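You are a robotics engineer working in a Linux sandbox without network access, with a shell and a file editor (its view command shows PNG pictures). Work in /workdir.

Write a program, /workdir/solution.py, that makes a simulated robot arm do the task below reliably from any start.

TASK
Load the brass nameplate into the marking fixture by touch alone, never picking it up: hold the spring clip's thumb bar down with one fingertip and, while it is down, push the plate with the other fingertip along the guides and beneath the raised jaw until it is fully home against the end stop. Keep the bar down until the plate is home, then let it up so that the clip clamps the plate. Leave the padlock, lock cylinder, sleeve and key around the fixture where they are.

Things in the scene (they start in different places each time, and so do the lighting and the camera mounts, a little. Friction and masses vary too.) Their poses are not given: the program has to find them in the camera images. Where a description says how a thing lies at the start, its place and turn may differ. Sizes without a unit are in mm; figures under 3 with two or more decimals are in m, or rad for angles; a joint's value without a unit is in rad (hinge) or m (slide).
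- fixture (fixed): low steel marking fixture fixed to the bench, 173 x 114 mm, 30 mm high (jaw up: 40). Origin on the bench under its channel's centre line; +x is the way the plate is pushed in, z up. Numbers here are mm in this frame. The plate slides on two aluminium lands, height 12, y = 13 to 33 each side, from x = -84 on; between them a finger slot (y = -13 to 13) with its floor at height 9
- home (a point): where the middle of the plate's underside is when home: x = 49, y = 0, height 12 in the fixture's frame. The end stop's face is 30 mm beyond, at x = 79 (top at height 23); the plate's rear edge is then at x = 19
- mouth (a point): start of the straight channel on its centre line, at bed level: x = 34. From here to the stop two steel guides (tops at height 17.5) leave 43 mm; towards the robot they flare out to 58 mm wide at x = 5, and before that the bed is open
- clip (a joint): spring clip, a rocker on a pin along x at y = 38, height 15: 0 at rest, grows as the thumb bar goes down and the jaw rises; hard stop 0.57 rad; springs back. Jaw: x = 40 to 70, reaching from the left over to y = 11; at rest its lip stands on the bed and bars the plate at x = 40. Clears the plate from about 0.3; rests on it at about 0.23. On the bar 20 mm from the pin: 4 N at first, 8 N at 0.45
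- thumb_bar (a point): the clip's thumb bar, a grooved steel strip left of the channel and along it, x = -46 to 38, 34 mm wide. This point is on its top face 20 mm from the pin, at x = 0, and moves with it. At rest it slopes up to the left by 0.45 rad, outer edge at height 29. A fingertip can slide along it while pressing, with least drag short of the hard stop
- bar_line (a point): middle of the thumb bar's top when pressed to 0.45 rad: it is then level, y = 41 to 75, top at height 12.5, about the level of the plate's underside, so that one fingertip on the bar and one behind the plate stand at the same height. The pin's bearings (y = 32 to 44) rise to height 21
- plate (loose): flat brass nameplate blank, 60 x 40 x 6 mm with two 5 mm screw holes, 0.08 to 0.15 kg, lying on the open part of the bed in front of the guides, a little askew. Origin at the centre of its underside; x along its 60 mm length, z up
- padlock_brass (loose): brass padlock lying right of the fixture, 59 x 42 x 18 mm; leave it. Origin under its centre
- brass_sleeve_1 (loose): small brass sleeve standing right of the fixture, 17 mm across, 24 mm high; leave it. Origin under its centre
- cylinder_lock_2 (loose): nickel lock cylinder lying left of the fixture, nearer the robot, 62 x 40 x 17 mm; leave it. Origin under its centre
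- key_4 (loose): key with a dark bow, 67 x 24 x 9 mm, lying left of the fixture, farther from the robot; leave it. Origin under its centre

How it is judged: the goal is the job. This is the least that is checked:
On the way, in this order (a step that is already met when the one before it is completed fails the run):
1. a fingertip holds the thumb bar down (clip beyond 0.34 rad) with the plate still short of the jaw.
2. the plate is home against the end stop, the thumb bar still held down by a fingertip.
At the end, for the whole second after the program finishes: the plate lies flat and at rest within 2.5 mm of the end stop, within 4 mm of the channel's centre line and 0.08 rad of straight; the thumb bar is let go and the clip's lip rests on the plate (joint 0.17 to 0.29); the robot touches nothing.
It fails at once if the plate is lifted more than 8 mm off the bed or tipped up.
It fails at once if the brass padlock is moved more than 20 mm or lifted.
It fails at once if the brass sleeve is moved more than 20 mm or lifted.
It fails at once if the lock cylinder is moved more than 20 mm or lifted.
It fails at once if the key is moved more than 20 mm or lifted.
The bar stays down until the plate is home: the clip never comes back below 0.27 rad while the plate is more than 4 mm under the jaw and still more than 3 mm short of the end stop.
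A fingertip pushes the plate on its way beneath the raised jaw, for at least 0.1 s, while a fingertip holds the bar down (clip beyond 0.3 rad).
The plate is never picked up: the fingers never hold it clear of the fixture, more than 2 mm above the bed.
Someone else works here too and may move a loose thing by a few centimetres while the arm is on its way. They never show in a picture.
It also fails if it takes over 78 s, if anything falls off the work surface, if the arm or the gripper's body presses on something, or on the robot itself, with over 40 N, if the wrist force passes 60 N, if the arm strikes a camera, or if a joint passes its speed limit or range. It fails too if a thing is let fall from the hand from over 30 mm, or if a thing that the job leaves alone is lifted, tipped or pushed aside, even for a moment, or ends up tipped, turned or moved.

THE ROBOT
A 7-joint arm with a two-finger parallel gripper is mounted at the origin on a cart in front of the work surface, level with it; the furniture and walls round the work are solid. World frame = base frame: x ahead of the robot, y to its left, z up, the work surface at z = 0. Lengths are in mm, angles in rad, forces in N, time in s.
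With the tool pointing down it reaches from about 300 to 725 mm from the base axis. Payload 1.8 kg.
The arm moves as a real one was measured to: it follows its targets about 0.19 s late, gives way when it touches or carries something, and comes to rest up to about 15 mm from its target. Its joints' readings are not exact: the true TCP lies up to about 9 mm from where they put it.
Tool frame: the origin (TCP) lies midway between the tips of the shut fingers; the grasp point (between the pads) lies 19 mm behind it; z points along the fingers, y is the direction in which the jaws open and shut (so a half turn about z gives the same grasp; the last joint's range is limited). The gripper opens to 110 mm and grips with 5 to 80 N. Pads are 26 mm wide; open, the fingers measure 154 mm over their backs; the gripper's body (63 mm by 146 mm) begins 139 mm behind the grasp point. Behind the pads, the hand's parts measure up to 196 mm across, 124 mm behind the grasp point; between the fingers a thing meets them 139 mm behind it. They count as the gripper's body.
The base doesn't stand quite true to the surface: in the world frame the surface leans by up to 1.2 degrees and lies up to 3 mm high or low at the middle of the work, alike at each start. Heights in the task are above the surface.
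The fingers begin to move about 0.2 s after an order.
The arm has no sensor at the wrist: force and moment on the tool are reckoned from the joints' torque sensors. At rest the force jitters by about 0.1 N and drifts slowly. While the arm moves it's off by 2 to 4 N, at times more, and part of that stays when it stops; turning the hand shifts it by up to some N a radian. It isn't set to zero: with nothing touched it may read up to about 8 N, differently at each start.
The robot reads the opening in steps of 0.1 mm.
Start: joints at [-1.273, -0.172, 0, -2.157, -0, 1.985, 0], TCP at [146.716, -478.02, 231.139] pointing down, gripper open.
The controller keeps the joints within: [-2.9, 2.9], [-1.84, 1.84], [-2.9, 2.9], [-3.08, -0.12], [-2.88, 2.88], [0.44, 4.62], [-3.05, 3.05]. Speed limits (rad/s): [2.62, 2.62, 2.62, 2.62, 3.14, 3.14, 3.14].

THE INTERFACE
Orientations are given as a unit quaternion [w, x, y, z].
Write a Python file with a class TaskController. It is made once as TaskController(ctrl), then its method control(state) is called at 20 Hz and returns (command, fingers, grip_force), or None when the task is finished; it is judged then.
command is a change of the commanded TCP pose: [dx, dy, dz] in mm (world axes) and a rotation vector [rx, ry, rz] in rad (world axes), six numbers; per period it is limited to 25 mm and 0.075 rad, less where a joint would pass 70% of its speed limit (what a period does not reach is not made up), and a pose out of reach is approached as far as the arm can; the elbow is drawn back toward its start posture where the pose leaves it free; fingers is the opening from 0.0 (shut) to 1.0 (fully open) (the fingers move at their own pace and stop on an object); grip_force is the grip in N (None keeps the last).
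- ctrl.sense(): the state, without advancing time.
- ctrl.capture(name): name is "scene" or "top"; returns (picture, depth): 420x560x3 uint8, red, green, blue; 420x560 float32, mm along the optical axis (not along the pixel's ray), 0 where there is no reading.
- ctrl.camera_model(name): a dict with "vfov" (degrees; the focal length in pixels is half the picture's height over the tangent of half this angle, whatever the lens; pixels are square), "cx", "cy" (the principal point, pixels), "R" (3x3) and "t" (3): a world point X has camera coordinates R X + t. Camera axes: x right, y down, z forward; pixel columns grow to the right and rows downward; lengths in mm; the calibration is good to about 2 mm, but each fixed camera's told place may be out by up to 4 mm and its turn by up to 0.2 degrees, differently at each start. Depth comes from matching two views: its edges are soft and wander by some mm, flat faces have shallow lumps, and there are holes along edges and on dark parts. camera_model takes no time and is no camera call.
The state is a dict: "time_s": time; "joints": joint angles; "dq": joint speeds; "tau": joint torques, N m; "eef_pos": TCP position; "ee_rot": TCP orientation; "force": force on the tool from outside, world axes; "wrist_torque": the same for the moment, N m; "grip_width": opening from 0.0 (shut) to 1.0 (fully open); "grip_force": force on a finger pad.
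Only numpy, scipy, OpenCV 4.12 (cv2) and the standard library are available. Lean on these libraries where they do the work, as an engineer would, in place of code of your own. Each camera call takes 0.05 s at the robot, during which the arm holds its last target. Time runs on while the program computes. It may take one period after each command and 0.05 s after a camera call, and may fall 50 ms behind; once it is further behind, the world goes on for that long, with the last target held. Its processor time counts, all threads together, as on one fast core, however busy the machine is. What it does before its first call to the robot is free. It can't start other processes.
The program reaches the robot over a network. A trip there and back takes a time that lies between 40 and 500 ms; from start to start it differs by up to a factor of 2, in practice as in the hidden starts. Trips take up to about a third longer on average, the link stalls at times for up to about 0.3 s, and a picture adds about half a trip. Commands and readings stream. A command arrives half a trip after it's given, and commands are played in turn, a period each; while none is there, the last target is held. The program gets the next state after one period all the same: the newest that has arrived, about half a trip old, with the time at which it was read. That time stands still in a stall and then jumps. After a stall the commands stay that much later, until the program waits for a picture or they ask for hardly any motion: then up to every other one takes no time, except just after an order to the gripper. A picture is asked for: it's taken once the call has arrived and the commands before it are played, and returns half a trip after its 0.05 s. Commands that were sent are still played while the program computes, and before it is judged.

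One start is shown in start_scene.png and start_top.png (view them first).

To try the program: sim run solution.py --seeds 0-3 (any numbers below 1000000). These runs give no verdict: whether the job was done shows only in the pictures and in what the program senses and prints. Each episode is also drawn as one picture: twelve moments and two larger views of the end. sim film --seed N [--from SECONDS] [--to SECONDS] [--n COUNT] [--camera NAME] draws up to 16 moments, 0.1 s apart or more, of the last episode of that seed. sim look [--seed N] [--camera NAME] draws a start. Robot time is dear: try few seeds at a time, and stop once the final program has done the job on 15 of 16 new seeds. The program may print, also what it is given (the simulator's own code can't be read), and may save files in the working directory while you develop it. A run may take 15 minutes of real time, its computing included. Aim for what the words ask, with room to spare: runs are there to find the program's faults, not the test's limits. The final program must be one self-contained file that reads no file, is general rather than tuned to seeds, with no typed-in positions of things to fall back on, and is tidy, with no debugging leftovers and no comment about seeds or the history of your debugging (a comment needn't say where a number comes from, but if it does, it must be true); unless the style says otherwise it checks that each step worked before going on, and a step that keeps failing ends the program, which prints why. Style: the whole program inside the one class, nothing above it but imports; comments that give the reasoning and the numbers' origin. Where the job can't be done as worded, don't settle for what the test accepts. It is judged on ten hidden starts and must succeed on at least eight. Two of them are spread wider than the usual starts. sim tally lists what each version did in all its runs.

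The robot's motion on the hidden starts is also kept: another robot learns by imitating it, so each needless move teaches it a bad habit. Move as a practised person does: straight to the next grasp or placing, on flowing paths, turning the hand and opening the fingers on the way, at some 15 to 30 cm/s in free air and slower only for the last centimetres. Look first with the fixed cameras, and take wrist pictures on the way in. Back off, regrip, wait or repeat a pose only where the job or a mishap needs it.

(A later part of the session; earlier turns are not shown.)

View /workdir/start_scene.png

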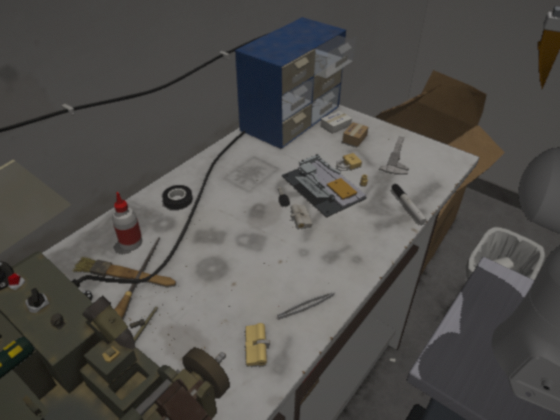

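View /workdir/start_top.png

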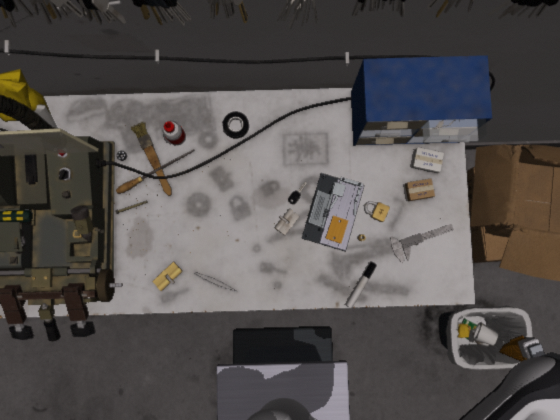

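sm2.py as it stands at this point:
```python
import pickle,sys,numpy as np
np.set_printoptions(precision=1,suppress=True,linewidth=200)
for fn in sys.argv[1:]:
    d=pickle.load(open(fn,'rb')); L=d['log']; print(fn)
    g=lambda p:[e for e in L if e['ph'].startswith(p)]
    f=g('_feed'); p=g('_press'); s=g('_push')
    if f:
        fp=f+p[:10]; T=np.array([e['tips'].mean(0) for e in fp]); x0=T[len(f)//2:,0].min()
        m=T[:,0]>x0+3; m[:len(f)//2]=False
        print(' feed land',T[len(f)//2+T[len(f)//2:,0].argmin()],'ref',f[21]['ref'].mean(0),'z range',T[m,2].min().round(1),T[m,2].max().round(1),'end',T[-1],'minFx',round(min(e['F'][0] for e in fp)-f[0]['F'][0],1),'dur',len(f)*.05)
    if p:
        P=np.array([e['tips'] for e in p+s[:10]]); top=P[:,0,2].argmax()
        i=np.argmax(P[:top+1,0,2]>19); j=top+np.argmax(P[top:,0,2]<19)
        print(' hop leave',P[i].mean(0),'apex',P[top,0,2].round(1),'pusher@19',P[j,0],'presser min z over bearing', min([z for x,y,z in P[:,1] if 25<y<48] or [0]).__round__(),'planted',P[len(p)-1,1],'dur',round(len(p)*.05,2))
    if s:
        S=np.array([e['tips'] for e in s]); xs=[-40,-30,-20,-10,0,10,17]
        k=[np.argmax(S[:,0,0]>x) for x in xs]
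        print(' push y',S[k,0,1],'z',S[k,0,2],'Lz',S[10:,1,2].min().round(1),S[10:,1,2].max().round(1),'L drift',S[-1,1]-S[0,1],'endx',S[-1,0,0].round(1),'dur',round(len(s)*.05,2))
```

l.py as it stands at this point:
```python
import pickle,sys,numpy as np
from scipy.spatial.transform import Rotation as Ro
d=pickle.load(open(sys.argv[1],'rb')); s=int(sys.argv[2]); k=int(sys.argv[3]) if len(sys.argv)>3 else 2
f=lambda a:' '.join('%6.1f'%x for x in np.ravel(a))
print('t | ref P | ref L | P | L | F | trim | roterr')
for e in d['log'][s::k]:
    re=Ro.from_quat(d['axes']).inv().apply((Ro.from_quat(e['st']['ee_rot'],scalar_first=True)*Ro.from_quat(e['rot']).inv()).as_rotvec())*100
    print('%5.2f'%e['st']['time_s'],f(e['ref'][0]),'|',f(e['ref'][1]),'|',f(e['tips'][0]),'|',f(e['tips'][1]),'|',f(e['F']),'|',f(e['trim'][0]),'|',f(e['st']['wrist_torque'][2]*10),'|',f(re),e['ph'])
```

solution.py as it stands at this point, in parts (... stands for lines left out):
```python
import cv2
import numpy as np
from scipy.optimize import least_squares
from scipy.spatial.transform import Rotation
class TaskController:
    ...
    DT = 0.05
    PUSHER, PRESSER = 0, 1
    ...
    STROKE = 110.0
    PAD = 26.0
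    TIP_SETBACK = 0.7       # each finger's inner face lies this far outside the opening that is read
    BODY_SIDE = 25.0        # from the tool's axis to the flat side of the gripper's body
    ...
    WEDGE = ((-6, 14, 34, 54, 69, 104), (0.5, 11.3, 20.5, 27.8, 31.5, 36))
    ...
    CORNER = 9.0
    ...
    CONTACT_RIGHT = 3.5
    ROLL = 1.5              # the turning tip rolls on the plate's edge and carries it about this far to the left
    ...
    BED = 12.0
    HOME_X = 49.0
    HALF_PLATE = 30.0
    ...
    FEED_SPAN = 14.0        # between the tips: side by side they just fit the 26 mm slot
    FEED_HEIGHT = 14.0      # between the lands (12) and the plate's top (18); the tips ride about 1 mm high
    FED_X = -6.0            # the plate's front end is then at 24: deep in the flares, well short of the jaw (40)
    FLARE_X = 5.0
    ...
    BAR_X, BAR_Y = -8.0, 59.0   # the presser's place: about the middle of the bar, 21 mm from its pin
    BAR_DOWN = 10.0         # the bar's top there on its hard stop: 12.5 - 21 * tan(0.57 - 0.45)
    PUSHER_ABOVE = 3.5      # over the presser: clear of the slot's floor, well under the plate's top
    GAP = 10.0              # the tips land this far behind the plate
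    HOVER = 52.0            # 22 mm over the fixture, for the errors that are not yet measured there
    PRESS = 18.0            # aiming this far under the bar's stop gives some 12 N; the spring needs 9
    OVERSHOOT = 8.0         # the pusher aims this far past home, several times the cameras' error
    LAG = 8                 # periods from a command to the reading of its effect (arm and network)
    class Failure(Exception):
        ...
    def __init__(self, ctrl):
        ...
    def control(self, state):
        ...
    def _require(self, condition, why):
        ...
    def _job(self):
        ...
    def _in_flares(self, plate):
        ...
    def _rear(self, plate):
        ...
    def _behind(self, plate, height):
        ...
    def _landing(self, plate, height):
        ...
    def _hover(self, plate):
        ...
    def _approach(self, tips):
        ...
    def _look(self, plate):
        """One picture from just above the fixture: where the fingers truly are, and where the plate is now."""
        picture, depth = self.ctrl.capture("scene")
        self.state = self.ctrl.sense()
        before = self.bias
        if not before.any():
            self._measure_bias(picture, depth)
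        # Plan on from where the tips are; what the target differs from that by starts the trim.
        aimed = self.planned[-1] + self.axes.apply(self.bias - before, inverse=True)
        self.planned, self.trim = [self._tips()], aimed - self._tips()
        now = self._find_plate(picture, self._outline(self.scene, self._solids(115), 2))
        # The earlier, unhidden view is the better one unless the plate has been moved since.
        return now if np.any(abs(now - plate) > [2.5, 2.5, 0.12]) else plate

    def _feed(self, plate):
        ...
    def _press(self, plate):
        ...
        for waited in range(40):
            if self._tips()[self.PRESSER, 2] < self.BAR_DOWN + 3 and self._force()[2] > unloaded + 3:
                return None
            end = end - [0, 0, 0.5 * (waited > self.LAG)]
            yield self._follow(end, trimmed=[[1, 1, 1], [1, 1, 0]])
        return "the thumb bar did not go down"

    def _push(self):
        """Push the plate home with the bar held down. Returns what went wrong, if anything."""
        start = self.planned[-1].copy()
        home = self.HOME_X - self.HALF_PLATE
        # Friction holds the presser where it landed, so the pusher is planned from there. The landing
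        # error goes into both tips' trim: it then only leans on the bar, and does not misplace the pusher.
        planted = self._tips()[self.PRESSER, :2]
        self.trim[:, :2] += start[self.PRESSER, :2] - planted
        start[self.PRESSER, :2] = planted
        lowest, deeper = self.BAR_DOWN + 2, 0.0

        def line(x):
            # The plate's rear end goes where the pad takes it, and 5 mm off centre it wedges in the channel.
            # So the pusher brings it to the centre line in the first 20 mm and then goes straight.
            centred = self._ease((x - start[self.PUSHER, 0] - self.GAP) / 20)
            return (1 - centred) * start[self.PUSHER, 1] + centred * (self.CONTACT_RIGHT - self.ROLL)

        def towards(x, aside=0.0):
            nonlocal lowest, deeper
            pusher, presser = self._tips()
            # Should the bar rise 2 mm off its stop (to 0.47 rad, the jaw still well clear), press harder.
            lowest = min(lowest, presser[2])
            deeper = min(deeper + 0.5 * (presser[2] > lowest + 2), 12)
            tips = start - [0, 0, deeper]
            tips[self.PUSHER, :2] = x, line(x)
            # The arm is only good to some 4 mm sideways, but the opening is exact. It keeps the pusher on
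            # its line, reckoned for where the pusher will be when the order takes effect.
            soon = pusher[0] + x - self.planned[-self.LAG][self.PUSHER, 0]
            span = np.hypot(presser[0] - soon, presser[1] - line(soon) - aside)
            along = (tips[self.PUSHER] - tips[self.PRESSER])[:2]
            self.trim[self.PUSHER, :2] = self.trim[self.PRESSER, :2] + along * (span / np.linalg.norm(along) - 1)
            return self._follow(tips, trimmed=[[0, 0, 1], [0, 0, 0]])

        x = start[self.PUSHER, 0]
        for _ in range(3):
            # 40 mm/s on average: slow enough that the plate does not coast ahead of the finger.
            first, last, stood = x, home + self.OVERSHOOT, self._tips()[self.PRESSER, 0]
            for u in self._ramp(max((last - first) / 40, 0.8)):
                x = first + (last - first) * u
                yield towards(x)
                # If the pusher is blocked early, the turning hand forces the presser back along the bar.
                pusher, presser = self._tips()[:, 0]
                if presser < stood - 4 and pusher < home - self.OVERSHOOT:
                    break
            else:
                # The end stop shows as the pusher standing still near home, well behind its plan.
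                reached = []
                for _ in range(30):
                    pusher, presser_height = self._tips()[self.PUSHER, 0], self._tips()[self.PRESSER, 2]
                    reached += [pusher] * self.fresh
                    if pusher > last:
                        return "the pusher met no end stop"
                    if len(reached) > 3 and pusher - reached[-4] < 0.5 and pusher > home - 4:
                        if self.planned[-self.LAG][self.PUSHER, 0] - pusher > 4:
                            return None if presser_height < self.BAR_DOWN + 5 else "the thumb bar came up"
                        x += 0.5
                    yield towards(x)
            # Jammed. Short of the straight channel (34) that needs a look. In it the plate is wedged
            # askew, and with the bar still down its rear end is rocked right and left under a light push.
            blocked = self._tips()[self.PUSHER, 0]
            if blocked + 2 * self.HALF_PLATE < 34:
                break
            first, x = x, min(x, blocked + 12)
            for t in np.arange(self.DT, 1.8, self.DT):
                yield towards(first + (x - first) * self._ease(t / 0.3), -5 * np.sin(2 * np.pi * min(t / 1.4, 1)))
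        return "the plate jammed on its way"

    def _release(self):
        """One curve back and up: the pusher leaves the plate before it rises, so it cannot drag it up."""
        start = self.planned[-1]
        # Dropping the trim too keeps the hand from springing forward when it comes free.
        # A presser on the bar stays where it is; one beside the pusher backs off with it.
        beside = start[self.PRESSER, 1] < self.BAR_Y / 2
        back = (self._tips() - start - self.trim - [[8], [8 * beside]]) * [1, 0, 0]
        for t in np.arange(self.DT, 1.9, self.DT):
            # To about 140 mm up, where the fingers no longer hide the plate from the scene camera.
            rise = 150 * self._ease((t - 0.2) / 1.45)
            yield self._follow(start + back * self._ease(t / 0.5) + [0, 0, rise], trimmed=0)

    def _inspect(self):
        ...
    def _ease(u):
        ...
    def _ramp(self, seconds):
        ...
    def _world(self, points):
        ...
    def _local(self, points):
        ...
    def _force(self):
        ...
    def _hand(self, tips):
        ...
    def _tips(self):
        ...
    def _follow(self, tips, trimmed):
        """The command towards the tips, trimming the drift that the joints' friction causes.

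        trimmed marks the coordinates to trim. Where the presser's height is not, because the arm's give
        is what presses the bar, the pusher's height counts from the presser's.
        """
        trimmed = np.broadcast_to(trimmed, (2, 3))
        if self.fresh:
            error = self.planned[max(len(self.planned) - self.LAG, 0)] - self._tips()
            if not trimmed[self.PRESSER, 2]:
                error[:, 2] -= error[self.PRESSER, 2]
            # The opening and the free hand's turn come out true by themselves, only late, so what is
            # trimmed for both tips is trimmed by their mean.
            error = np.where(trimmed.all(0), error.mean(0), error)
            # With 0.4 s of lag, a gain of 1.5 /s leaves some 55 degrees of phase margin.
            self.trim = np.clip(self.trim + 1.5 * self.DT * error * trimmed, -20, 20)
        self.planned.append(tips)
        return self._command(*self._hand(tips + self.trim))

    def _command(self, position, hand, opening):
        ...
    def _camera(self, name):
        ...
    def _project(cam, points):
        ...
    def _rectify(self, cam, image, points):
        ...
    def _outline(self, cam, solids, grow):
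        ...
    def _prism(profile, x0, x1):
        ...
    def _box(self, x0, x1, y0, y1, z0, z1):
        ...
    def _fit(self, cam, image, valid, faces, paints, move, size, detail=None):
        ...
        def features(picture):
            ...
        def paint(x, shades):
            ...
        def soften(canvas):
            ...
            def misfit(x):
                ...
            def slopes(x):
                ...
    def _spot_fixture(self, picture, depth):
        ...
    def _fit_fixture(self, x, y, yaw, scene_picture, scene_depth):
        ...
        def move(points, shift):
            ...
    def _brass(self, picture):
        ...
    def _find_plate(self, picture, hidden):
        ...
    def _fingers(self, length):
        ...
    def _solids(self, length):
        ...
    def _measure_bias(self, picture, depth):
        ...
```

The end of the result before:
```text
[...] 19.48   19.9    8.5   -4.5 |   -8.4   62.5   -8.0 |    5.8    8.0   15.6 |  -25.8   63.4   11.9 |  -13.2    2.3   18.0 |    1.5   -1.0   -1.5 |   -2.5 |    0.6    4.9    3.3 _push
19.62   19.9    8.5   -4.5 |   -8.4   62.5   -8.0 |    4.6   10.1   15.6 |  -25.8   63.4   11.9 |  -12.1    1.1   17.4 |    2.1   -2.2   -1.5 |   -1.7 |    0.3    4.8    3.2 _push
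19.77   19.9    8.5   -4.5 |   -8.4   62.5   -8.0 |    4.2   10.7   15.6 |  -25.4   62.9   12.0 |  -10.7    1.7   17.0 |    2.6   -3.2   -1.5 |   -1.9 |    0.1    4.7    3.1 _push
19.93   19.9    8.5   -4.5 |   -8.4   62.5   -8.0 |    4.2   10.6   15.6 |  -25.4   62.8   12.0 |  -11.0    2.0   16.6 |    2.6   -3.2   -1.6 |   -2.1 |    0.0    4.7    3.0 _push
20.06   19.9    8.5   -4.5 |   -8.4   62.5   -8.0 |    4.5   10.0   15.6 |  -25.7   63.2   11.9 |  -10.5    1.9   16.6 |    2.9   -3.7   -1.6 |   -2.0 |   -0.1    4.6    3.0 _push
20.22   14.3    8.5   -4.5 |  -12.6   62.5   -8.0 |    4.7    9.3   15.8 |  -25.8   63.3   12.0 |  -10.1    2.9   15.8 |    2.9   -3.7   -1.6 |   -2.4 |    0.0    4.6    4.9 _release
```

```bash
cd /workdir && python3 - <<'E'
s=open('solution.py').read()
def rep(a,b):
    global s
    assert s.count(a)==1,(a,s.count(a)); s=s.replace(a,b)
a=s.index("    def _push(self"); b=s.index("    def _release(self")
s=s[:a]+'''    def _push(self):
        """Push the plate home with the bar held down. Returns what went wrong, if anything."""
        start = self.planned[-1].copy()
        home = self.HOME_X - self.HALF_PLATE
        lowest, deeper = self.BAR_DOWN + 2, 0.0

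        def line(x):
            # The plate's rear end goes where the pad takes it, and 5 mm off centre it wedges in the channel.
            # So the pusher brings it to the centre line in the first 20 mm and then goes straight.
            centred = self._ease((x - start[self.PUSHER, 0] - self.GAP) / 20)
            return (1 - centred) * start[self.PUSHER, 1] + centred * (self.CONTACT_RIGHT - self.ROLL)

        def towards(x, aside=0.0):
            nonlocal lowest, deeper
            pusher, presser = self._tips()
            # Should the bar rise 2 mm off its stop (to 0.47 rad, the jaw still well clear), press harder.
            lowest = min(lowest, presser[2])
            deeper = min(deeper + 0.5 * (presser[2] > lowest + 2), 12)
            tips = start - [0, 0, deeper]
            tips[self.PUSHER, :2] = x, line(x)
            # The arm is only good to some 4 mm sideways, but the opening is exact. It keeps the pusher on
            # its line, reckoned for where the pusher will be when the order takes effect.
            soon = pusher[0] + x - self.planned[-self.LAG][self.PUSHER, 0]
            span = np.hypot(presser[0] - soon, presser[1] - line(soon) - aside)
            along = (tips[self.PUSHER] - tips[self.PRESSER])[:2]
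            self.trim[self.PUSHER, :2] = self.trim[self.PRESSER, :2] + along * (span / np.linalg.norm(along) - 1)
            return self._follow(tips, trimmed=[[0, 0, 1], [0, 0, 0]])

        # 40 mm/s on average is slow enough that the plate does not coast ahead of the finger. If it wedges,
        # a second, slower push rocks its rear end right and left, the bar staying down all the while.
        x = start[self.PUSHER, 0]
        for speed, rocking, slip in ((40, 0, 4), (12, 7, 10)):
            # Friction holds the presser where it is, so the pusher is planned from there. What that differs
            # from the plan by goes into the trim: the presser then only leans on the bar.
            planted = self._tips()[self.PRESSER, :2]
            self.trim[:, :2] += start[self.PRESSER, :2] - planted
            start[self.PRESSER, :2] = planted
            first, last = x, home + self.OVERSHOOT
            for step, u in enumerate(self._ramp(max((last - first) / speed, 0.8))):
                x = first + (last - first) * u
                yield towards(x, -rocking * np.sin(2 * np.pi * step * self.DT))
                # If the pusher is blocked early, the turning hand forces the presser back along the bar.
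                pusher, presser = self._tips()[:, 0]
                if presser < planted[0] - slip and pusher < home - self.OVERSHOOT:
                    break
            else:
                # The end stop shows as the pusher standing still near home, well behind its plan.
                reached = []
                for _ in range(30):
                    pusher, presser_height = self._tips()[self.PUSHER, 0], self._tips()[self.PRESSER, 2]
                    reached += [pusher] * self.fresh
                    if pusher > last:
                        return "the pusher met no end stop"
                    if len(reached) > 3 and pusher - reached[-4] < 0.5 and pusher > home - 4:
                        if self.planned[-self.LAG][self.PUSHER, 0] - pusher > 4:
                            return None if presser_height < self.BAR_DOWN + 5 else "the thumb bar came up"
                        x += 0.5
                    yield towards(x)
            # Jammed: take back the plan's lead, and let the orders that are under way play out.
            first, x = x, min(x, self._tips()[self.PUSHER, 0] + self.OVERSHOOT)
            for step in range(2 * self.LAG):
                yield towards(first + (x - first) * self._ease((step + 1) / 4))
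            x = self._tips()[self.PUSHER, 0]
            # Short of the straight channel (34) it is no wedge, and needs a look.
            if x + 2 * self.HALF_PLATE < 34:
                break
        return "the plate jammed on its way"

'''+s[b:]
open('solution.py','w').write(s)
E
(cat solution.py wrap.txt; echo "TaskController.ROLL=-5") > fa.py
sim run fa.py --seeds 207,205 | tee o.txt;  python3 sm2.py $(grep -o 'data/r.*pkl' o.txt); python3 l.py data/r72101.pkl 176 3 2>/dev/null| head -36 | cut -c1-185
```

```text
seed 207: ran (17.58 s, 0.56 s of it while the program computed)
  peaks (forces smoothed over 0.04 s; joint_speed as a share of its limit): {'wrist_N': 21.52, 'joint_speed': 0.3}
  printed:
    0.00 plate [-34.    -2.    -0.03]
    4.47 bias [-1.94 -4.46  4.18] fixture [592.64 -27.77  -0.67] 0.04
    4.47 plate [-35.  -2.   0.]
    16.23 plate [51.   -1.   -0.03]
    The plate is home under the clip, seen at x = 51, y = -1 mm.
    data/r72101.pkl
seed 205: ran (17.97 s, 0.57 s of it while the program computed)
  peaks (forces smoothed over 0.04 s; joint_speed as a share of its limit): {'wrist_N': 21.28, 'joint_speed': 0.31}
  printed:
    0.00 plate [-41.    -3.    -0.07]
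    4.59 bias [-1.29  1.88  2.06] fixture [547.47 -24.79   1.41] -0.21
    4.59 plate [-41.    -4.    -0.07]
    16.61 plate [48.    1.   -0.07]
    The plate is home under the clip, seen at x = 48, y = 1 mm.
    data/r48531.pkl
seed 205 drawn, picture: /workdir/pics/film_100_205.png
seed 207 drawn, picture: /workdir/pics/film_100_207.png
2 run
data/r72101.pkl
 feed land [-76.    2.   23.1] ref [-74.5  -1.   14. ] z range 14.8 16.4 end [-33.8  -3.5  16.4] minFx -5.4 dur 2.2
 hop leave [-31.7  -1.2  20.2] apex 41.4 pusher@19 [-45.3   5.6  17.6] presser min z over bearing 39 planted [-8.7 62.6 12.7] dur 2.1
 push y [2.4 3.8 7.4 9.4 9.9 6.2 9.8] z [15.  16.  16.4 16.4 15.2 15.2 15.6] Lz 11.5 12.9 L drift [-19.7   0.6   0.3] endx 21.4 dur 5.35
data/r48531.pkl
 feed land [-83.    0.4  18.7] ref [-81.9  -0.9  14. ] z range 14.8 16.7 end [-35.6   0.2  16.7] minFx -5.9 dur 2.4000000000000004
 hop leave [-32.3  -0.7  19.7] apex 40.9 pusher@19 [-44.6   5.5  17.8] presser min z over bearing 39 planted [-8.2 61.6 11.8] dur 2.1
 push y [ 3.9  5.   7.6  9.4 12.   6.2 11.4] z [11.7 12.4 12.8 13.3 11.2 11.4 11.6] Lz 8.1 9.3 L drift [-23.5   4.2  -1.8] endx 19.9 dur 5.25
t | ref P | ref L | P | L | F | trim | roterr
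10.03   13.2    8.5   -4.5 |   -8.4   62.5   -8.0 |   -7.2    9.4   16.4 |   -6.6   63.4   12.0 |   -5.1    1.1   13.4 |    2.5   -3.3   -2.4 |   -2.3 |   -1.6    3.5  -39.6 _push
10.18   19.8    8.5   -4.5 |   -8.4   62.5   -8.0 |   -3.5    9.3   16.3 |  -10.4   63.5   12.1 |   -7.7    2.1   15.8 |    2.3   -2.7   -2.6 |  -11.5 |   -2.2    3.7  -35.8 _push
10.32   13.1    8.5   -4.5 |   -8.4   62.5   -8.0 |   -3.4    8.6   16.2 |  -17.5   63.5   12.4 |   -9.5    2.5   16.5 |    2.2   -2.4   -2.7 |  -12.1 |   -1.4    4.7  -13.2 _push
10.47    4.7    8.5   -4.5 |   -8.4   62.5   -8.0 |   -3.5    8.1   16.0 |  -25.1   63.7   12.7 |  -11.9    2.9   16.3 |    2.3   -3.0   -2.7 |  -12.3 |    0.1    5.0   13.0 _push
10.62    4.7    8.5   -4.5 |   -8.4   62.5   -8.0 |   -4.1    7.5   16.0 |  -28.2   63.7   12.8 |  -11.0    3.7   15.8 |    2.4   -3.3   -2.6 |   -9.2 |    0.4    5.5   16.5 _push
10.78    4.7    8.5   -4.5 |   -8.4   62.5   -8.0 |   -6.9    8.3   15.6 |  -26.1   62.8   12.3 |   -8.0    3.4   12.8 |    2.4   -3.5   -2.6 |   -2.5 |    0.1    4.9    9.8 _push
10.93    4.7    8.5   -4.5 |   -8.4   62.5   -8.0 |   -8.1    9.4   15.2 |  -25.8   62.7   12.0 |   -8.3    2.9   16.0 |    2.5   -3.8   -2.5 |   -2.1 |    0.1    4.8    7.9 _push
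11.07   -8.3    8.5   -4.5 |  -25.8   62.8   -8.0 |   -8.4    9.3   15.2 |  -25.8   62.8   11.8 |   -8.6    2.9   17.0 |   19.1   -1.2   -2.5 |   -1.6 |   -0.0    5.4    0.0 _push
11.22   -7.9    8.5   -4.5 |  -25.8   62.8   -8.0 |   -8.4    8.6   15.2 |  -26.0   62.9   11.8 |   -8.5    3.1   17.2 |   20.0   -6.5   -2.5 |   -1.8 |   -0.7    5.4    0.4 _push
11.38   -6.9    8.5   -4.5 |  -25.8   62.8   -8.0 |   -8.0    9.2   15.2 |  -26.1   63.3   11.9 |   -9.0    1.4   16.2 |   20.0   -7.2   -2.4 |   -1.1 |   -0.8    5.6    0.2 _push
11.52   -5.6    8.5   -4.5 |  -25.8   62.8   -8.0 |   -7.2    9.2   15.2 |  -26.3   63.0   12.0 |   -9.0    4.1   16.3 |   20.0   -5.2   -2.4 |   -4.2 |   -0.4    5.9   -1.1 _push
11.68   -3.8    8.5   -4.5 |  -25.8   62.8   -8.0 |   -5.1    5.6   15.4 |  -26.2   63.1   12.0 |  -10.9    3.9   15.7 |   18.7   -0.5   -2.3 |   -3.3 |    0.1    5.9   -3.7 _push
11.82   -1.8    8.5   -4.5 |  -25.8   62.8   -8.0 |   -4.1    6.0   15.2 |  -26.3   63.0   12.0 |  -11.0    2.9   15.4 |   17.6    1.8   -2.3 |   -3.5 |    0.5    6.1   -5.0 _push
11.97    0.5    8.5   -4.5 |  -25.8   62.8   -8.0 |   -3.2    7.8   15.1 |  -26.3   63.2   12.0 |  -10.2    2.2   16.0 |   18.6   -0.7   -2.2 |   -4.2 |    0.2    5.9   -6.0 _push
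12.12    3.0    8.5   -4.5 |  -25.8   62.8   -8.0 |   -3.1   11.1   15.0 |  -26.1   62.5   12.1 |   -9.6    1.5   16.1 |   20.0   -4.3   -2.1 |   -6.0 |   -0.4    5.6   -6.3 _push
12.28    5.7    8.5   -4.5 |  -25.8   62.8   -8.0 |   -2.4   11.2   15.0 |  -26.3   61.5   12.2 |  -10.4    2.5   15.8 |   20.0   -6.3   -2.0 |  -10.1 |   -0.5    5.5   -6.3 _push
12.43    8.4    8.5   -4.5 |  -25.8   62.8   -8.0 |    1.0    9.9   15.2 |  -26.0   62.7   12.4 |  -10.5    3.2   14.6 |   20.0   -6.6   -1.8 |   -6.6 |   -0.1    5.4   -6.6 _push
12.57   11.1    8.5   -4.5 |  -25.8   62.8   -8.0 |    5.5    7.6   15.2 |  -25.6   63.2   12.5 |   -9.3    2.7   13.3 |   20.0   -3.5   -1.6 |   -3.8 |    0.5    5.3   -8.8 _push
12.72   13.8    8.5   -4.5 |  -25.8   62.8   -8.0 |    8.8    6.3   15.3 |  -25.6   63.4   12.5 |  -10.3    1.6   14.8 |   18.0   -0.4   -1.5 |   -2.9 |    1.2    5.5   -9.2 _push
12.88   16.4    8.5   -4.5 |  -25.8   62.8   -8.0 |   12.0    6.9   15.1 |  -25.5   63.4   12.4 |  -10.7    2.7   15.0 |   17.7   -0.2   -1.3 |   -5.5 |    1.2    5.5   -8.0 _push
13.03   18.9    8.5   -4.5 |  -25.8   62.8   -8.0 |   13.3    9.2   15.2 |  -25.4   63.2   12.4 |  -11.5    1.2   16.5 |   19.1   -2.0   -1.1 |   -6.9 |    0.5    5.4   -7.0 _push
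13.18   21.1    8.5   -4.5 |  -25.8   62.8   -8.0 |   13.8   10.7   15.3 |  -25.5   62.5   12.4 |  -10.8    1.1   15.1 |   20.0   -4.2   -1.0 |  -10.7 |   -0.1    5.2   -5.7 _push
13.32   23.1    8.5   -4.5 |  -25.8   62.8   -8.0 |   15.4   10.5   15.4 |  -25.8   62.7   12.5 |  -11.2    1.8   15.2 |   20.0   -5.6   -0.9 |  -11.5 |    0.0    5.2   -4.6 _push
13.47   24.7    8.5   -4.5 |  -25.8   62.8   -8.0 |   19.7    9.4   15.7 |  -25.4   63.3   12.7 |  -11.3    3.4   12.7 |   20.0   -5.0   -0.8 |   -8.2 |    0.4    4.9   -3.8 _push
13.62   25.9    8.5   -4.5 |  -25.8   62.8   -8.0 |   21.3    7.6   15.6 |  -26.6   63.5   12.6 |  -10.7    3.4   12.8 |   19.0   -2.0   -0.6 |  -12.6 |    0.6    5.3   -5.5 _push
13.78   26.7    8.5   -4.5 |  -25.8   62.8   -8.0 |   21.9    6.4   15.5 |  -27.7   63.6   12.4 |  -11.4    3.2   14.8 |   16.8    0.3   -0.6 |  -15.3 |    0.9    5.7   -5.7 _push
13.93   27.0    8.5   -4.5 |  -25.8   62.8   -8.0 |   21.9    6.7   15.4 |  -28.7   63.4   12.4 |  -12.1    2.4   15.5 |   16.9    0.1   -0.4 |  -16.8 |    0.9    6.0   -4.5 _push
14.07   27.0    8.5   -4.5 |  -25.8   62.8   -8.0 |   21.4    8.8   15.4 |  -28.1   63.2   12.4 |  -12.5    2.7   16.6 |   18.6   -1.6   -0.3 |  -15.5 |    0.7    5.8   -3.6 _push
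14.22   20.0    8.5   -4.5 |  -30.5   62.8   -8.0 |   21.1    9.9   15.5 |  -27.7   62.5   12.4 |  -12.2    2.9   15.9 |   18.6   -1.6   -0.3 |  -16.3 |    0.7    5.8   -0.4 _release
14.38    6.0    8.5   -2.5 |  -39.9   62.8   -6.0 |   21.9    9.0   15.5 |  -28.8   63.4   12.2 |  -12.4    2.9   17.1 |   18.6   -1.6   -0.3 |  -17.0 |    1.0    6.1    4.7 _release
14.53   -4.4    8.5    7.3 |  -46.9   62.8    3.8 |   21.6    9.0   15.5 |  -29.1   63.2   12.1 |  -10.6    3.9   17.1 |   18.6   -1.6   -0.3 |  -16.6 |    1.2    6.1    8.7 _release
14.67   -5.3    8.5   23.4 |  -47.5   62.8   19.9 |   20.6    9.7   16.2 |  -28.3   63.1   12.1 |   -7.0    3.6   15.4 |   18.6   -1.6   -0.3 |  -10.1 |    0.9    4.9    8.0 _release
14.82   -5.3    8.5   43.9 |  -47.5   62.8   40.4 |   18.8   11.5   18.0 |  -27.3   63.4   13.2 |   -5.2    3.4   10.0 |   18.6   -1.6   -0.3 |   -3.3 |    0.7    3.0    6.6 _release
14.97   -5.3    8.5   66.6 |  -47.5   62.8   63.1 |   17.6   13.1   21.9 |  -27.0   64.0   16.6 |   -3.7    2.6    3.9 |   18.6   -1.6   -0.3 |   -2.0 |    0.5    2.1    6.0 _release
15.10   -5.3    8.5   89.7 |  -47.5   62.8   86.2 |   19.7   12.6   29.5 |  -24.7   63.4   23.7 |   -4.7    1.5    1.1 |   18.6   -1.6   -0.3 |   -1.7 |    0.5    1.0    6.0 _release
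```

```bash
cd /workdir && python3 - <<'E'
s=open('solution.py').read()
def rep(a,b):
    global s
    assert s.count(a)==1,(a,s.count(a)); s=s.replace(a,b)
rep("error * trimmed, -20, 20)","error * trimmed, -30, 30)")
rep('''        now = self._find_plate(picture, self._outline(self.scene, self._solids(115), 2))
''','''        if self._in_flares(plate):      # a second try: there the hand hides the plate
            return plate
        now = self._find_plate(picture, self._outline(self.scene, self._solids(115), 2))
''')
open('solution.py','w').write(s)
E
cat > f2.txt <<'E'
_D=TaskController
class TaskController(_D):
    def _find_plate(s,*a):
        r=super()._find_plate(*a); s.n=getattr(s,'n',0)+1
        return r+SHIFT if s.n==1 else r
E
(cat solution.py wrap.txt f2.txt; echo "SHIFT=np.array([22,6,0.1])") > fa.py; (cat solution.py wrap.txt f2.txt; echo "SHIFT=np.array([-28,-8,-0.1])") > fb.py
sim run fa.py --seeds 7 | tee o.txt; sim run fb.py --seeds 3 | tee -a o.txt;  python3 sm2.py $(grep -o 'data/r.*pkl' o.txt)
```

```text
seed 7: ran (15.56 s, 0.57 s of it while the program computed)
  peaks (forces smoothed over 0.04 s; joint_speed as a share of its limit): {'wrist_N': 19.34, 'joint_speed': 0.32}
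  printed:
    0.00 plate [-41.     2.     0.03]
    5.22 bias [-3.87 -0.39 -3.56] fixture [529.37 108.49  -3.55] -0.19
    5.22 plate [-42.     2.     0.03]
    14.18 plate [50.    0.   -0.03]
    The plate is home under the clip, seen at x = 50, y = 0 mm.
    data/r42568.pkl
seed 7 drawn, picture: /workdir/pics/film_101_7.png
1 run
seed 3: ran (14.18 s, 0.52 s of it while the program computed)
  peaks (forces smoothed over 0.04 s; joint_speed as a share of its limit): {'wrist_N': 21.63, 'joint_speed': 0.31}
  printed:
    0.00 plate [-44.    -1.    -0.07]
    3.91 bias [1.23 0.94 1.83] fixture [505.99 -66.54  -1.87] 0.06
    3.91 plate [-45.     0.    -0.07]
    12.83 plate [48.  1.  0.]
    The plate is home under the clip, seen at x = 48, y = 1 mm.
    data/r69497.pkl
seed 3 drawn, picture: /workdir/pics/film_102_3.png
1 run
data/r42568.pkl
 feed land [-82.3   3.4  21.8] ref [-82.5   1.   14. ] z range 14.2 15.8 end [-35.    2.2  14.9] minFx -4.8 dur 2.45
 hop leave [-31.7   0.7  19.8] apex 40.7 pusher@19 [-44.4   8.   18. ] presser min z over bearing 39 planted [-8.2 60.8 12.7] dur 2.1
 push y [7.4 6.3 3.5 3.2 4.4 4.9 3.7] z [13.1 13.4 13.6 14.1 14.3 14.2 14.1] Lz 9.2 10.0 L drift [-1.4  3.7 -0.9] endx 20.0 dur 2.05
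data/r69497.pkl
 feed land [-87.3   3.2  21.1] ref [-85.9   2.1  15.2] z range 14.6 15.9 end [-35.1  -0.9  15.6] minFx -3.9 dur 2.6500000000000004
 hop leave [-33.8  -2.6  20. ] apex 40.3 pusher@19 [-47.7   7.8  18.8] presser min z over bearing 39 planted [-11.   63.5  13.5] dur 2.15
 push y [2.7 3.  2.6 2.9 3.9 4.5 4.5] z [15.2 15.6 15.8 15.3 15.1 15.1 15.1] Lz 11.0 12.0 L drift [0.6 2.5 0.4] endx 19.1 dur 1.95
```

```bash
cd /workdir && sed -n 1,215p solution.py; awk 'length>120' solution.py
```

```text
import cv2
import numpy as np
from scipy.optimize import least_squares
from scipy.spatial.transform import Rotation


class TaskController:
    """Loads the nameplate: the left fingertip (presser) on the thumb bar, the right one (pusher) behind it.

    Pushed at one point across the open bed, the plate veers and catches on a guide's end, so both tips
    first feed it, side by side, as far as the flares. Then the presser steps onto the bar. Dragged along
    it, a tip sticks and slips, so it stays planted, and the pusher swings past it in a straight line as
    the hand turns and the opening changes. Motion is planned as `tips`, a 2 x 3 array of the fingertips'
    front corners (pusher, presser) in the fixture's frame. Millimetres, radians, newtons and seconds.
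    """

    DT = 0.05
    PUSHER, PRESSER = 0, 1

    # The gripper. Stroke and pad width are the task's; the shapes were measured in scene pictures.
    STROKE = 110.0
    PAD = 26.0
    TIP_SETBACK = 0.7       # each finger's inner face lies this far outside the opening that is read
    BODY_SIDE = 25.0        # from the tool's axis to the flat side of the gripper's body
    # A finger's outline is a wedge that runs out 6 mm past the TCP: (heights above the TCP), (thicknesses).
    WEDGE = ((-6, 14, 34, 54, 69, 104), (0.5, 11.3, 20.5, 27.8, 31.5, 36))
    # Under load a tip acts as if its front corner lay this far ahead of its middle (felt at the end stop).
    CORNER = 9.0
    # The turned, leaning finger meets the plate this far right of that corner (seen from how plates turn).
    CONTACT_RIGHT = 3.5
    ROLL = 1.5              # the turning tip rolls on the plate's edge and carries it about this far to the left

    # The fixture and the plate, from the task.
    BED = 12.0
    HOME_X = 49.0
    HALF_PLATE = 30.0

    # The feed.
    FEED_SPAN = 14.0        # between the tips: side by side they just fit the 26 mm slot
    FEED_HEIGHT = 14.0      # between the lands (12) and the plate's top (18); the tips ride about 1 mm high
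    FED_X = -6.0            # the plate's front end is then at 24: deep in the flares, well short of the jaw (40)
    FLARE_X = 5.0

    # The stroke.
    BAR_X, BAR_Y = -8.0, 59.0   # the presser's place: about the middle of the bar, 21 mm from its pin
    BAR_DOWN = 10.0         # the bar's top there on its hard stop: 12.5 - 21 * tan(0.57 - 0.45)
    PUSHER_ABOVE = 3.5      # over the presser: clear of the slot's floor, well under the plate's top
    GAP = 10.0              # the tips land this far behind the plate
    HOVER = 52.0            # 22 mm over the fixture, for the errors that are not yet measured there
    PRESS = 18.0            # aiming this far under the bar's stop gives some 12 N; the spring needs 9
    OVERSHOOT = 8.0         # the pusher aims this far past home, several times the cameras' error
    LAG = 8                 # periods from a command to the reading of its effect (arm and network)

    class Failure(Exception):
        """A step that did not work, with the reason."""

    def __init__(self, ctrl):
        self.ctrl = ctrl
        self.top, self.scene = self._camera("top"), self._camera("scene")
        self.bias = np.zeros(3)         # TCP as the scene camera sees it, less TCP as the joints read it
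        self.trim = np.zeros((2, 3))    # added to the planned tips to make up for the joints' friction
        self.planned = []               # the tips asked for, period by period
        self.state, self.fresh = None, True
        self.steps = self._job()

    def control(self, state):
        # While the link stalls, the same reading comes again; it must not be acted on twice.
        self.fresh = self.state is None or state["time_s"] > self.state["time_s"]
        self.state = state
        try:
            return next(self.steps, None)
        except self.Failure as why:
            print("Stopped:", why)
            return None

    def _require(self, condition, why):
        if not condition:
            raise self.Failure(why)

    # ------------------------------------------------------------------ the job

    def _job(self):
        top_view = self.ctrl.capture("top")
        self.empty_scene, depth = self.ctrl.capture("scene")
        self._fit_fixture(*self._spot_fixture(*top_view), self.empty_scene, depth)
        plate = self._find_plate(self.empty_scene, np.zeros(depth.shape, bool))
        self.target = self.state["eef_pos"], Rotation.from_quat(self.state["ee_rot"], scalar_first=True)

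        for _ in range(3):
            yield from self._approach(self._hover(plate))
            plate = self._look(plate)
            trouble = None
            if not self._in_flares(plate):
                plate, trouble = yield from self._feed(plate)
            if not trouble:
                trouble = yield from self._press(plate)
            if not trouble:
                trouble = yield from self._push()
            yield from self._release()
            plate = x, y, yaw = self._inspect()
            # The picture is good to about 2 mm: it confirms the stop that was felt, or settles a doubt.
            if abs(x - self.HOME_X) <= (2 if trouble else 4) and abs(y) <= 4 and abs(yaw) < 0.12:
                print(f"The plate is home under the clip, seen at x = {x:.0f}, y = {y:.0f} mm"
                      + (f", although {trouble}." if trouble else "."))
                return
            print(f"The plate is at x = {x:.0f}, y = {y:.0f} mm, not home:", trouble or "it stuck")
            # The flares leave the front end 9 mm each side; 7 mm off centre, an edge drops into the slot.
            self._require(abs(y + self.HALF_PLATE * np.sin(yaw)) < 10 and abs(y) <= 7,
                          "the plate is caught on a guide or in the slot, and more pushing would force it")
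        raise self.Failure("the plate would not go home in three strokes")

    def _in_flares(self, plate):
        return plate[0] + self.HALF_PLATE > self.FLARE_X + 7

    def _rear(self, plate):
        """The middle of the plate's rear edge."""
        return plate[:2] - self.HALF_PLATE * np.array([np.cos(plate[2]), np.sin(plate[2])])

    def _behind(self, plate, height):
        """The tips side by side behind the plate, clear of its rear edge however that is askew."""
        x, y = self._rear(plate)
        x -= self.GAP + self.FEED_SPAN * abs(np.tan(plate[2]))
        return np.array([[x, y - self.FEED_SPAN / 2, height], [x, y + self.FEED_SPAN / 2, height]])

    def _landing(self, plate, height):
        """The tips at the start of the stroke, with the presser at the given height."""
        x, y = self._rear(plate)
        return np.array([[x - self.GAP, y + self.CONTACT_RIGHT, height + self.PUSHER_ABOVE],
                         [self.BAR_X, self.BAR_Y, height]])

    def _hover(self, plate):
        """The tips over the place of the first touch."""
        if self._in_flares(plate):
            return self._landing(plate, self.HOVER)
        # The last 0.6 rad of the hand's turn is left for the descent: here it still shows the scene
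        # camera its broad side.
        tips = self._behind(plate, self.HOVER)
        return Rotation.from_euler("z", -0.6).apply(tips - tips.mean(0)) + tips.mean(0)

    def _approach(self, tips):
        """One curve to the tips, coming in from above, turning the hand and setting the fingers on the way."""
        (start, first), (end, last, opening) = self.target, self._hand(tips)
        via = end + [0, 0, min(70, np.linalg.norm(end - start) / 2)]
        turn = (last * first.inv()).as_rotvec()
        # 20 cm/s on average makes the peak about 30 cm/s.
        for u in self._ramp(max(np.linalg.norm(end - start) / 200, np.linalg.norm(turn) / 0.6, 0.8)):
            yield self._command((1 - u) ** 2 * start + 2 * u * (1 - u) * via + u * u * end,
                                Rotation.from_rotvec(u * turn) * first, opening)
        # The arm is 0.19 s behind its target; let it arrive so that picture and reading agree.
        for _ in range(5):
            yield self._command(end, last, opening)
        self.planned, self.trim = [tips], np.zeros((2, 3))

    def _look(self, plate):
        """One picture from just above the fixture: where the fingers truly are, and where the plate is now."""
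        picture, depth = self.ctrl.capture("scene")
        self.state = self.ctrl.sense()
        before = self.bias
        if not before.any():
            self._measure_bias(picture, depth)
        # Plan on from where the tips are; what the target differs from that by starts the trim.
        aimed = self.planned[-1] + self.axes.apply(self.bias - before, inverse=True)
        self.planned, self.trim = [self._tips()], aimed - self._tips()
        if self._in_flares(plate):      # a second try: there the hand hides the plate
            return plate
        now = self._find_plate(picture, self._outline(self.scene, self._solids(115), 2))
        # The earlier, unhidden view is the better one unless the plate has been moved since.
        return now if np.any(abs(now - plate) > [2.5, 2.5, 0.12]) else plate

    def _feed(self, plate):
        """Square the plate and feed it into the flares. Returns its new pose and what went wrong, if anything."""
        start, low = self.planned[-1], self._behind(plate, self.FEED_HEIGHT)
        # Sideways first, blending into the descent; a plate that was moved only lengthens that part.
        # The height is not trimmed on the way: the arm's lag would be taken for an error, and the tips
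        # would sink below the bed and catch on its rear end.
        sideways, down = 0.8 + abs((low - start).mean(0)[:2]).max() / 150, 1.0
        for t in np.arange(self.DT, sideways - 0.8 + down + self.DT, self.DT):
            u, v = self._ease(t / sideways), self._ease((t - sideways + 0.8) / down)
            yield self._follow(start + (low - start) * [u, u, v], trimmed=[1, 1, 0])
        # The tips must be under the plate's top before they reach it. As the arm follows late, the push
        # can begin while they still read a little above it.
        for waited in range(50):
            if self._tips()[:, 2].max() < self.BED + 8:
                break
            yield self._follow(low, trimmed=[1, 1, waited > self.LAG])
        else:
            return plate, "the tips did not come down behind the plate"

        # The plate stays square while it is steered by less than about 1 in 4, which limits the centring.
        rear = self._rear(plate)
        travel = self.FED_X - self.HALF_PLATE - low[0, 0]
        end = low + [travel, np.clip(-rear[1], -0.15 * travel, 0.15 * travel), 0]
        ramp = self._ramp(max(travel / 38, 0.6))
        for step in range(len(ramp) + 40):
            x, y, z = self._tips().mean(0)
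            # The pads grip the plate's edge, so from the first touch it shares their sideways travel.
            if x < rear[0] or step == 0:
                touched = y
            # The arm is still on its way to the end when the next move is planned, so the two flow together.
            if step >= len(ramp) and x > end[0, 0] - 10:
                if z > self.BED + 6:
                    return plate, "the tips passed over the plate"
                return np.array([self.FED_X, rear[1] + y - touched, 0.0]), None
            u = ramp[min(step, len(ramp) - 1)]
            yield self._follow(low + (end - low) * u, trimmed=[step > len(ramp) + self.LAG, 1, step > self.LAG / 2])
        return plate, "the plate did not enter the flares"

    def _press(self, plate):
        """Step onto the bar and press it to its stop. Returns what went wrong, if anything."""
        start, end = self.planned[-1], self._landing(plate, self.BAR_DOWN - self.PRESS)
        # One arc: up over the bar's edge (29), across while opening and turning, and down. From a hover
        # over the bar only its second half is needed.
        rise = max(self.HOVER - 6 - start[self.PRESSER, 2], 0)
        lead = 0.8 if np.linalg.norm((end - start)[self.PRESSER, :2]) > 20 else 0.0
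        for t in np.arange(self.DT, lead + 1.3 + self.DT, self.DT):
```

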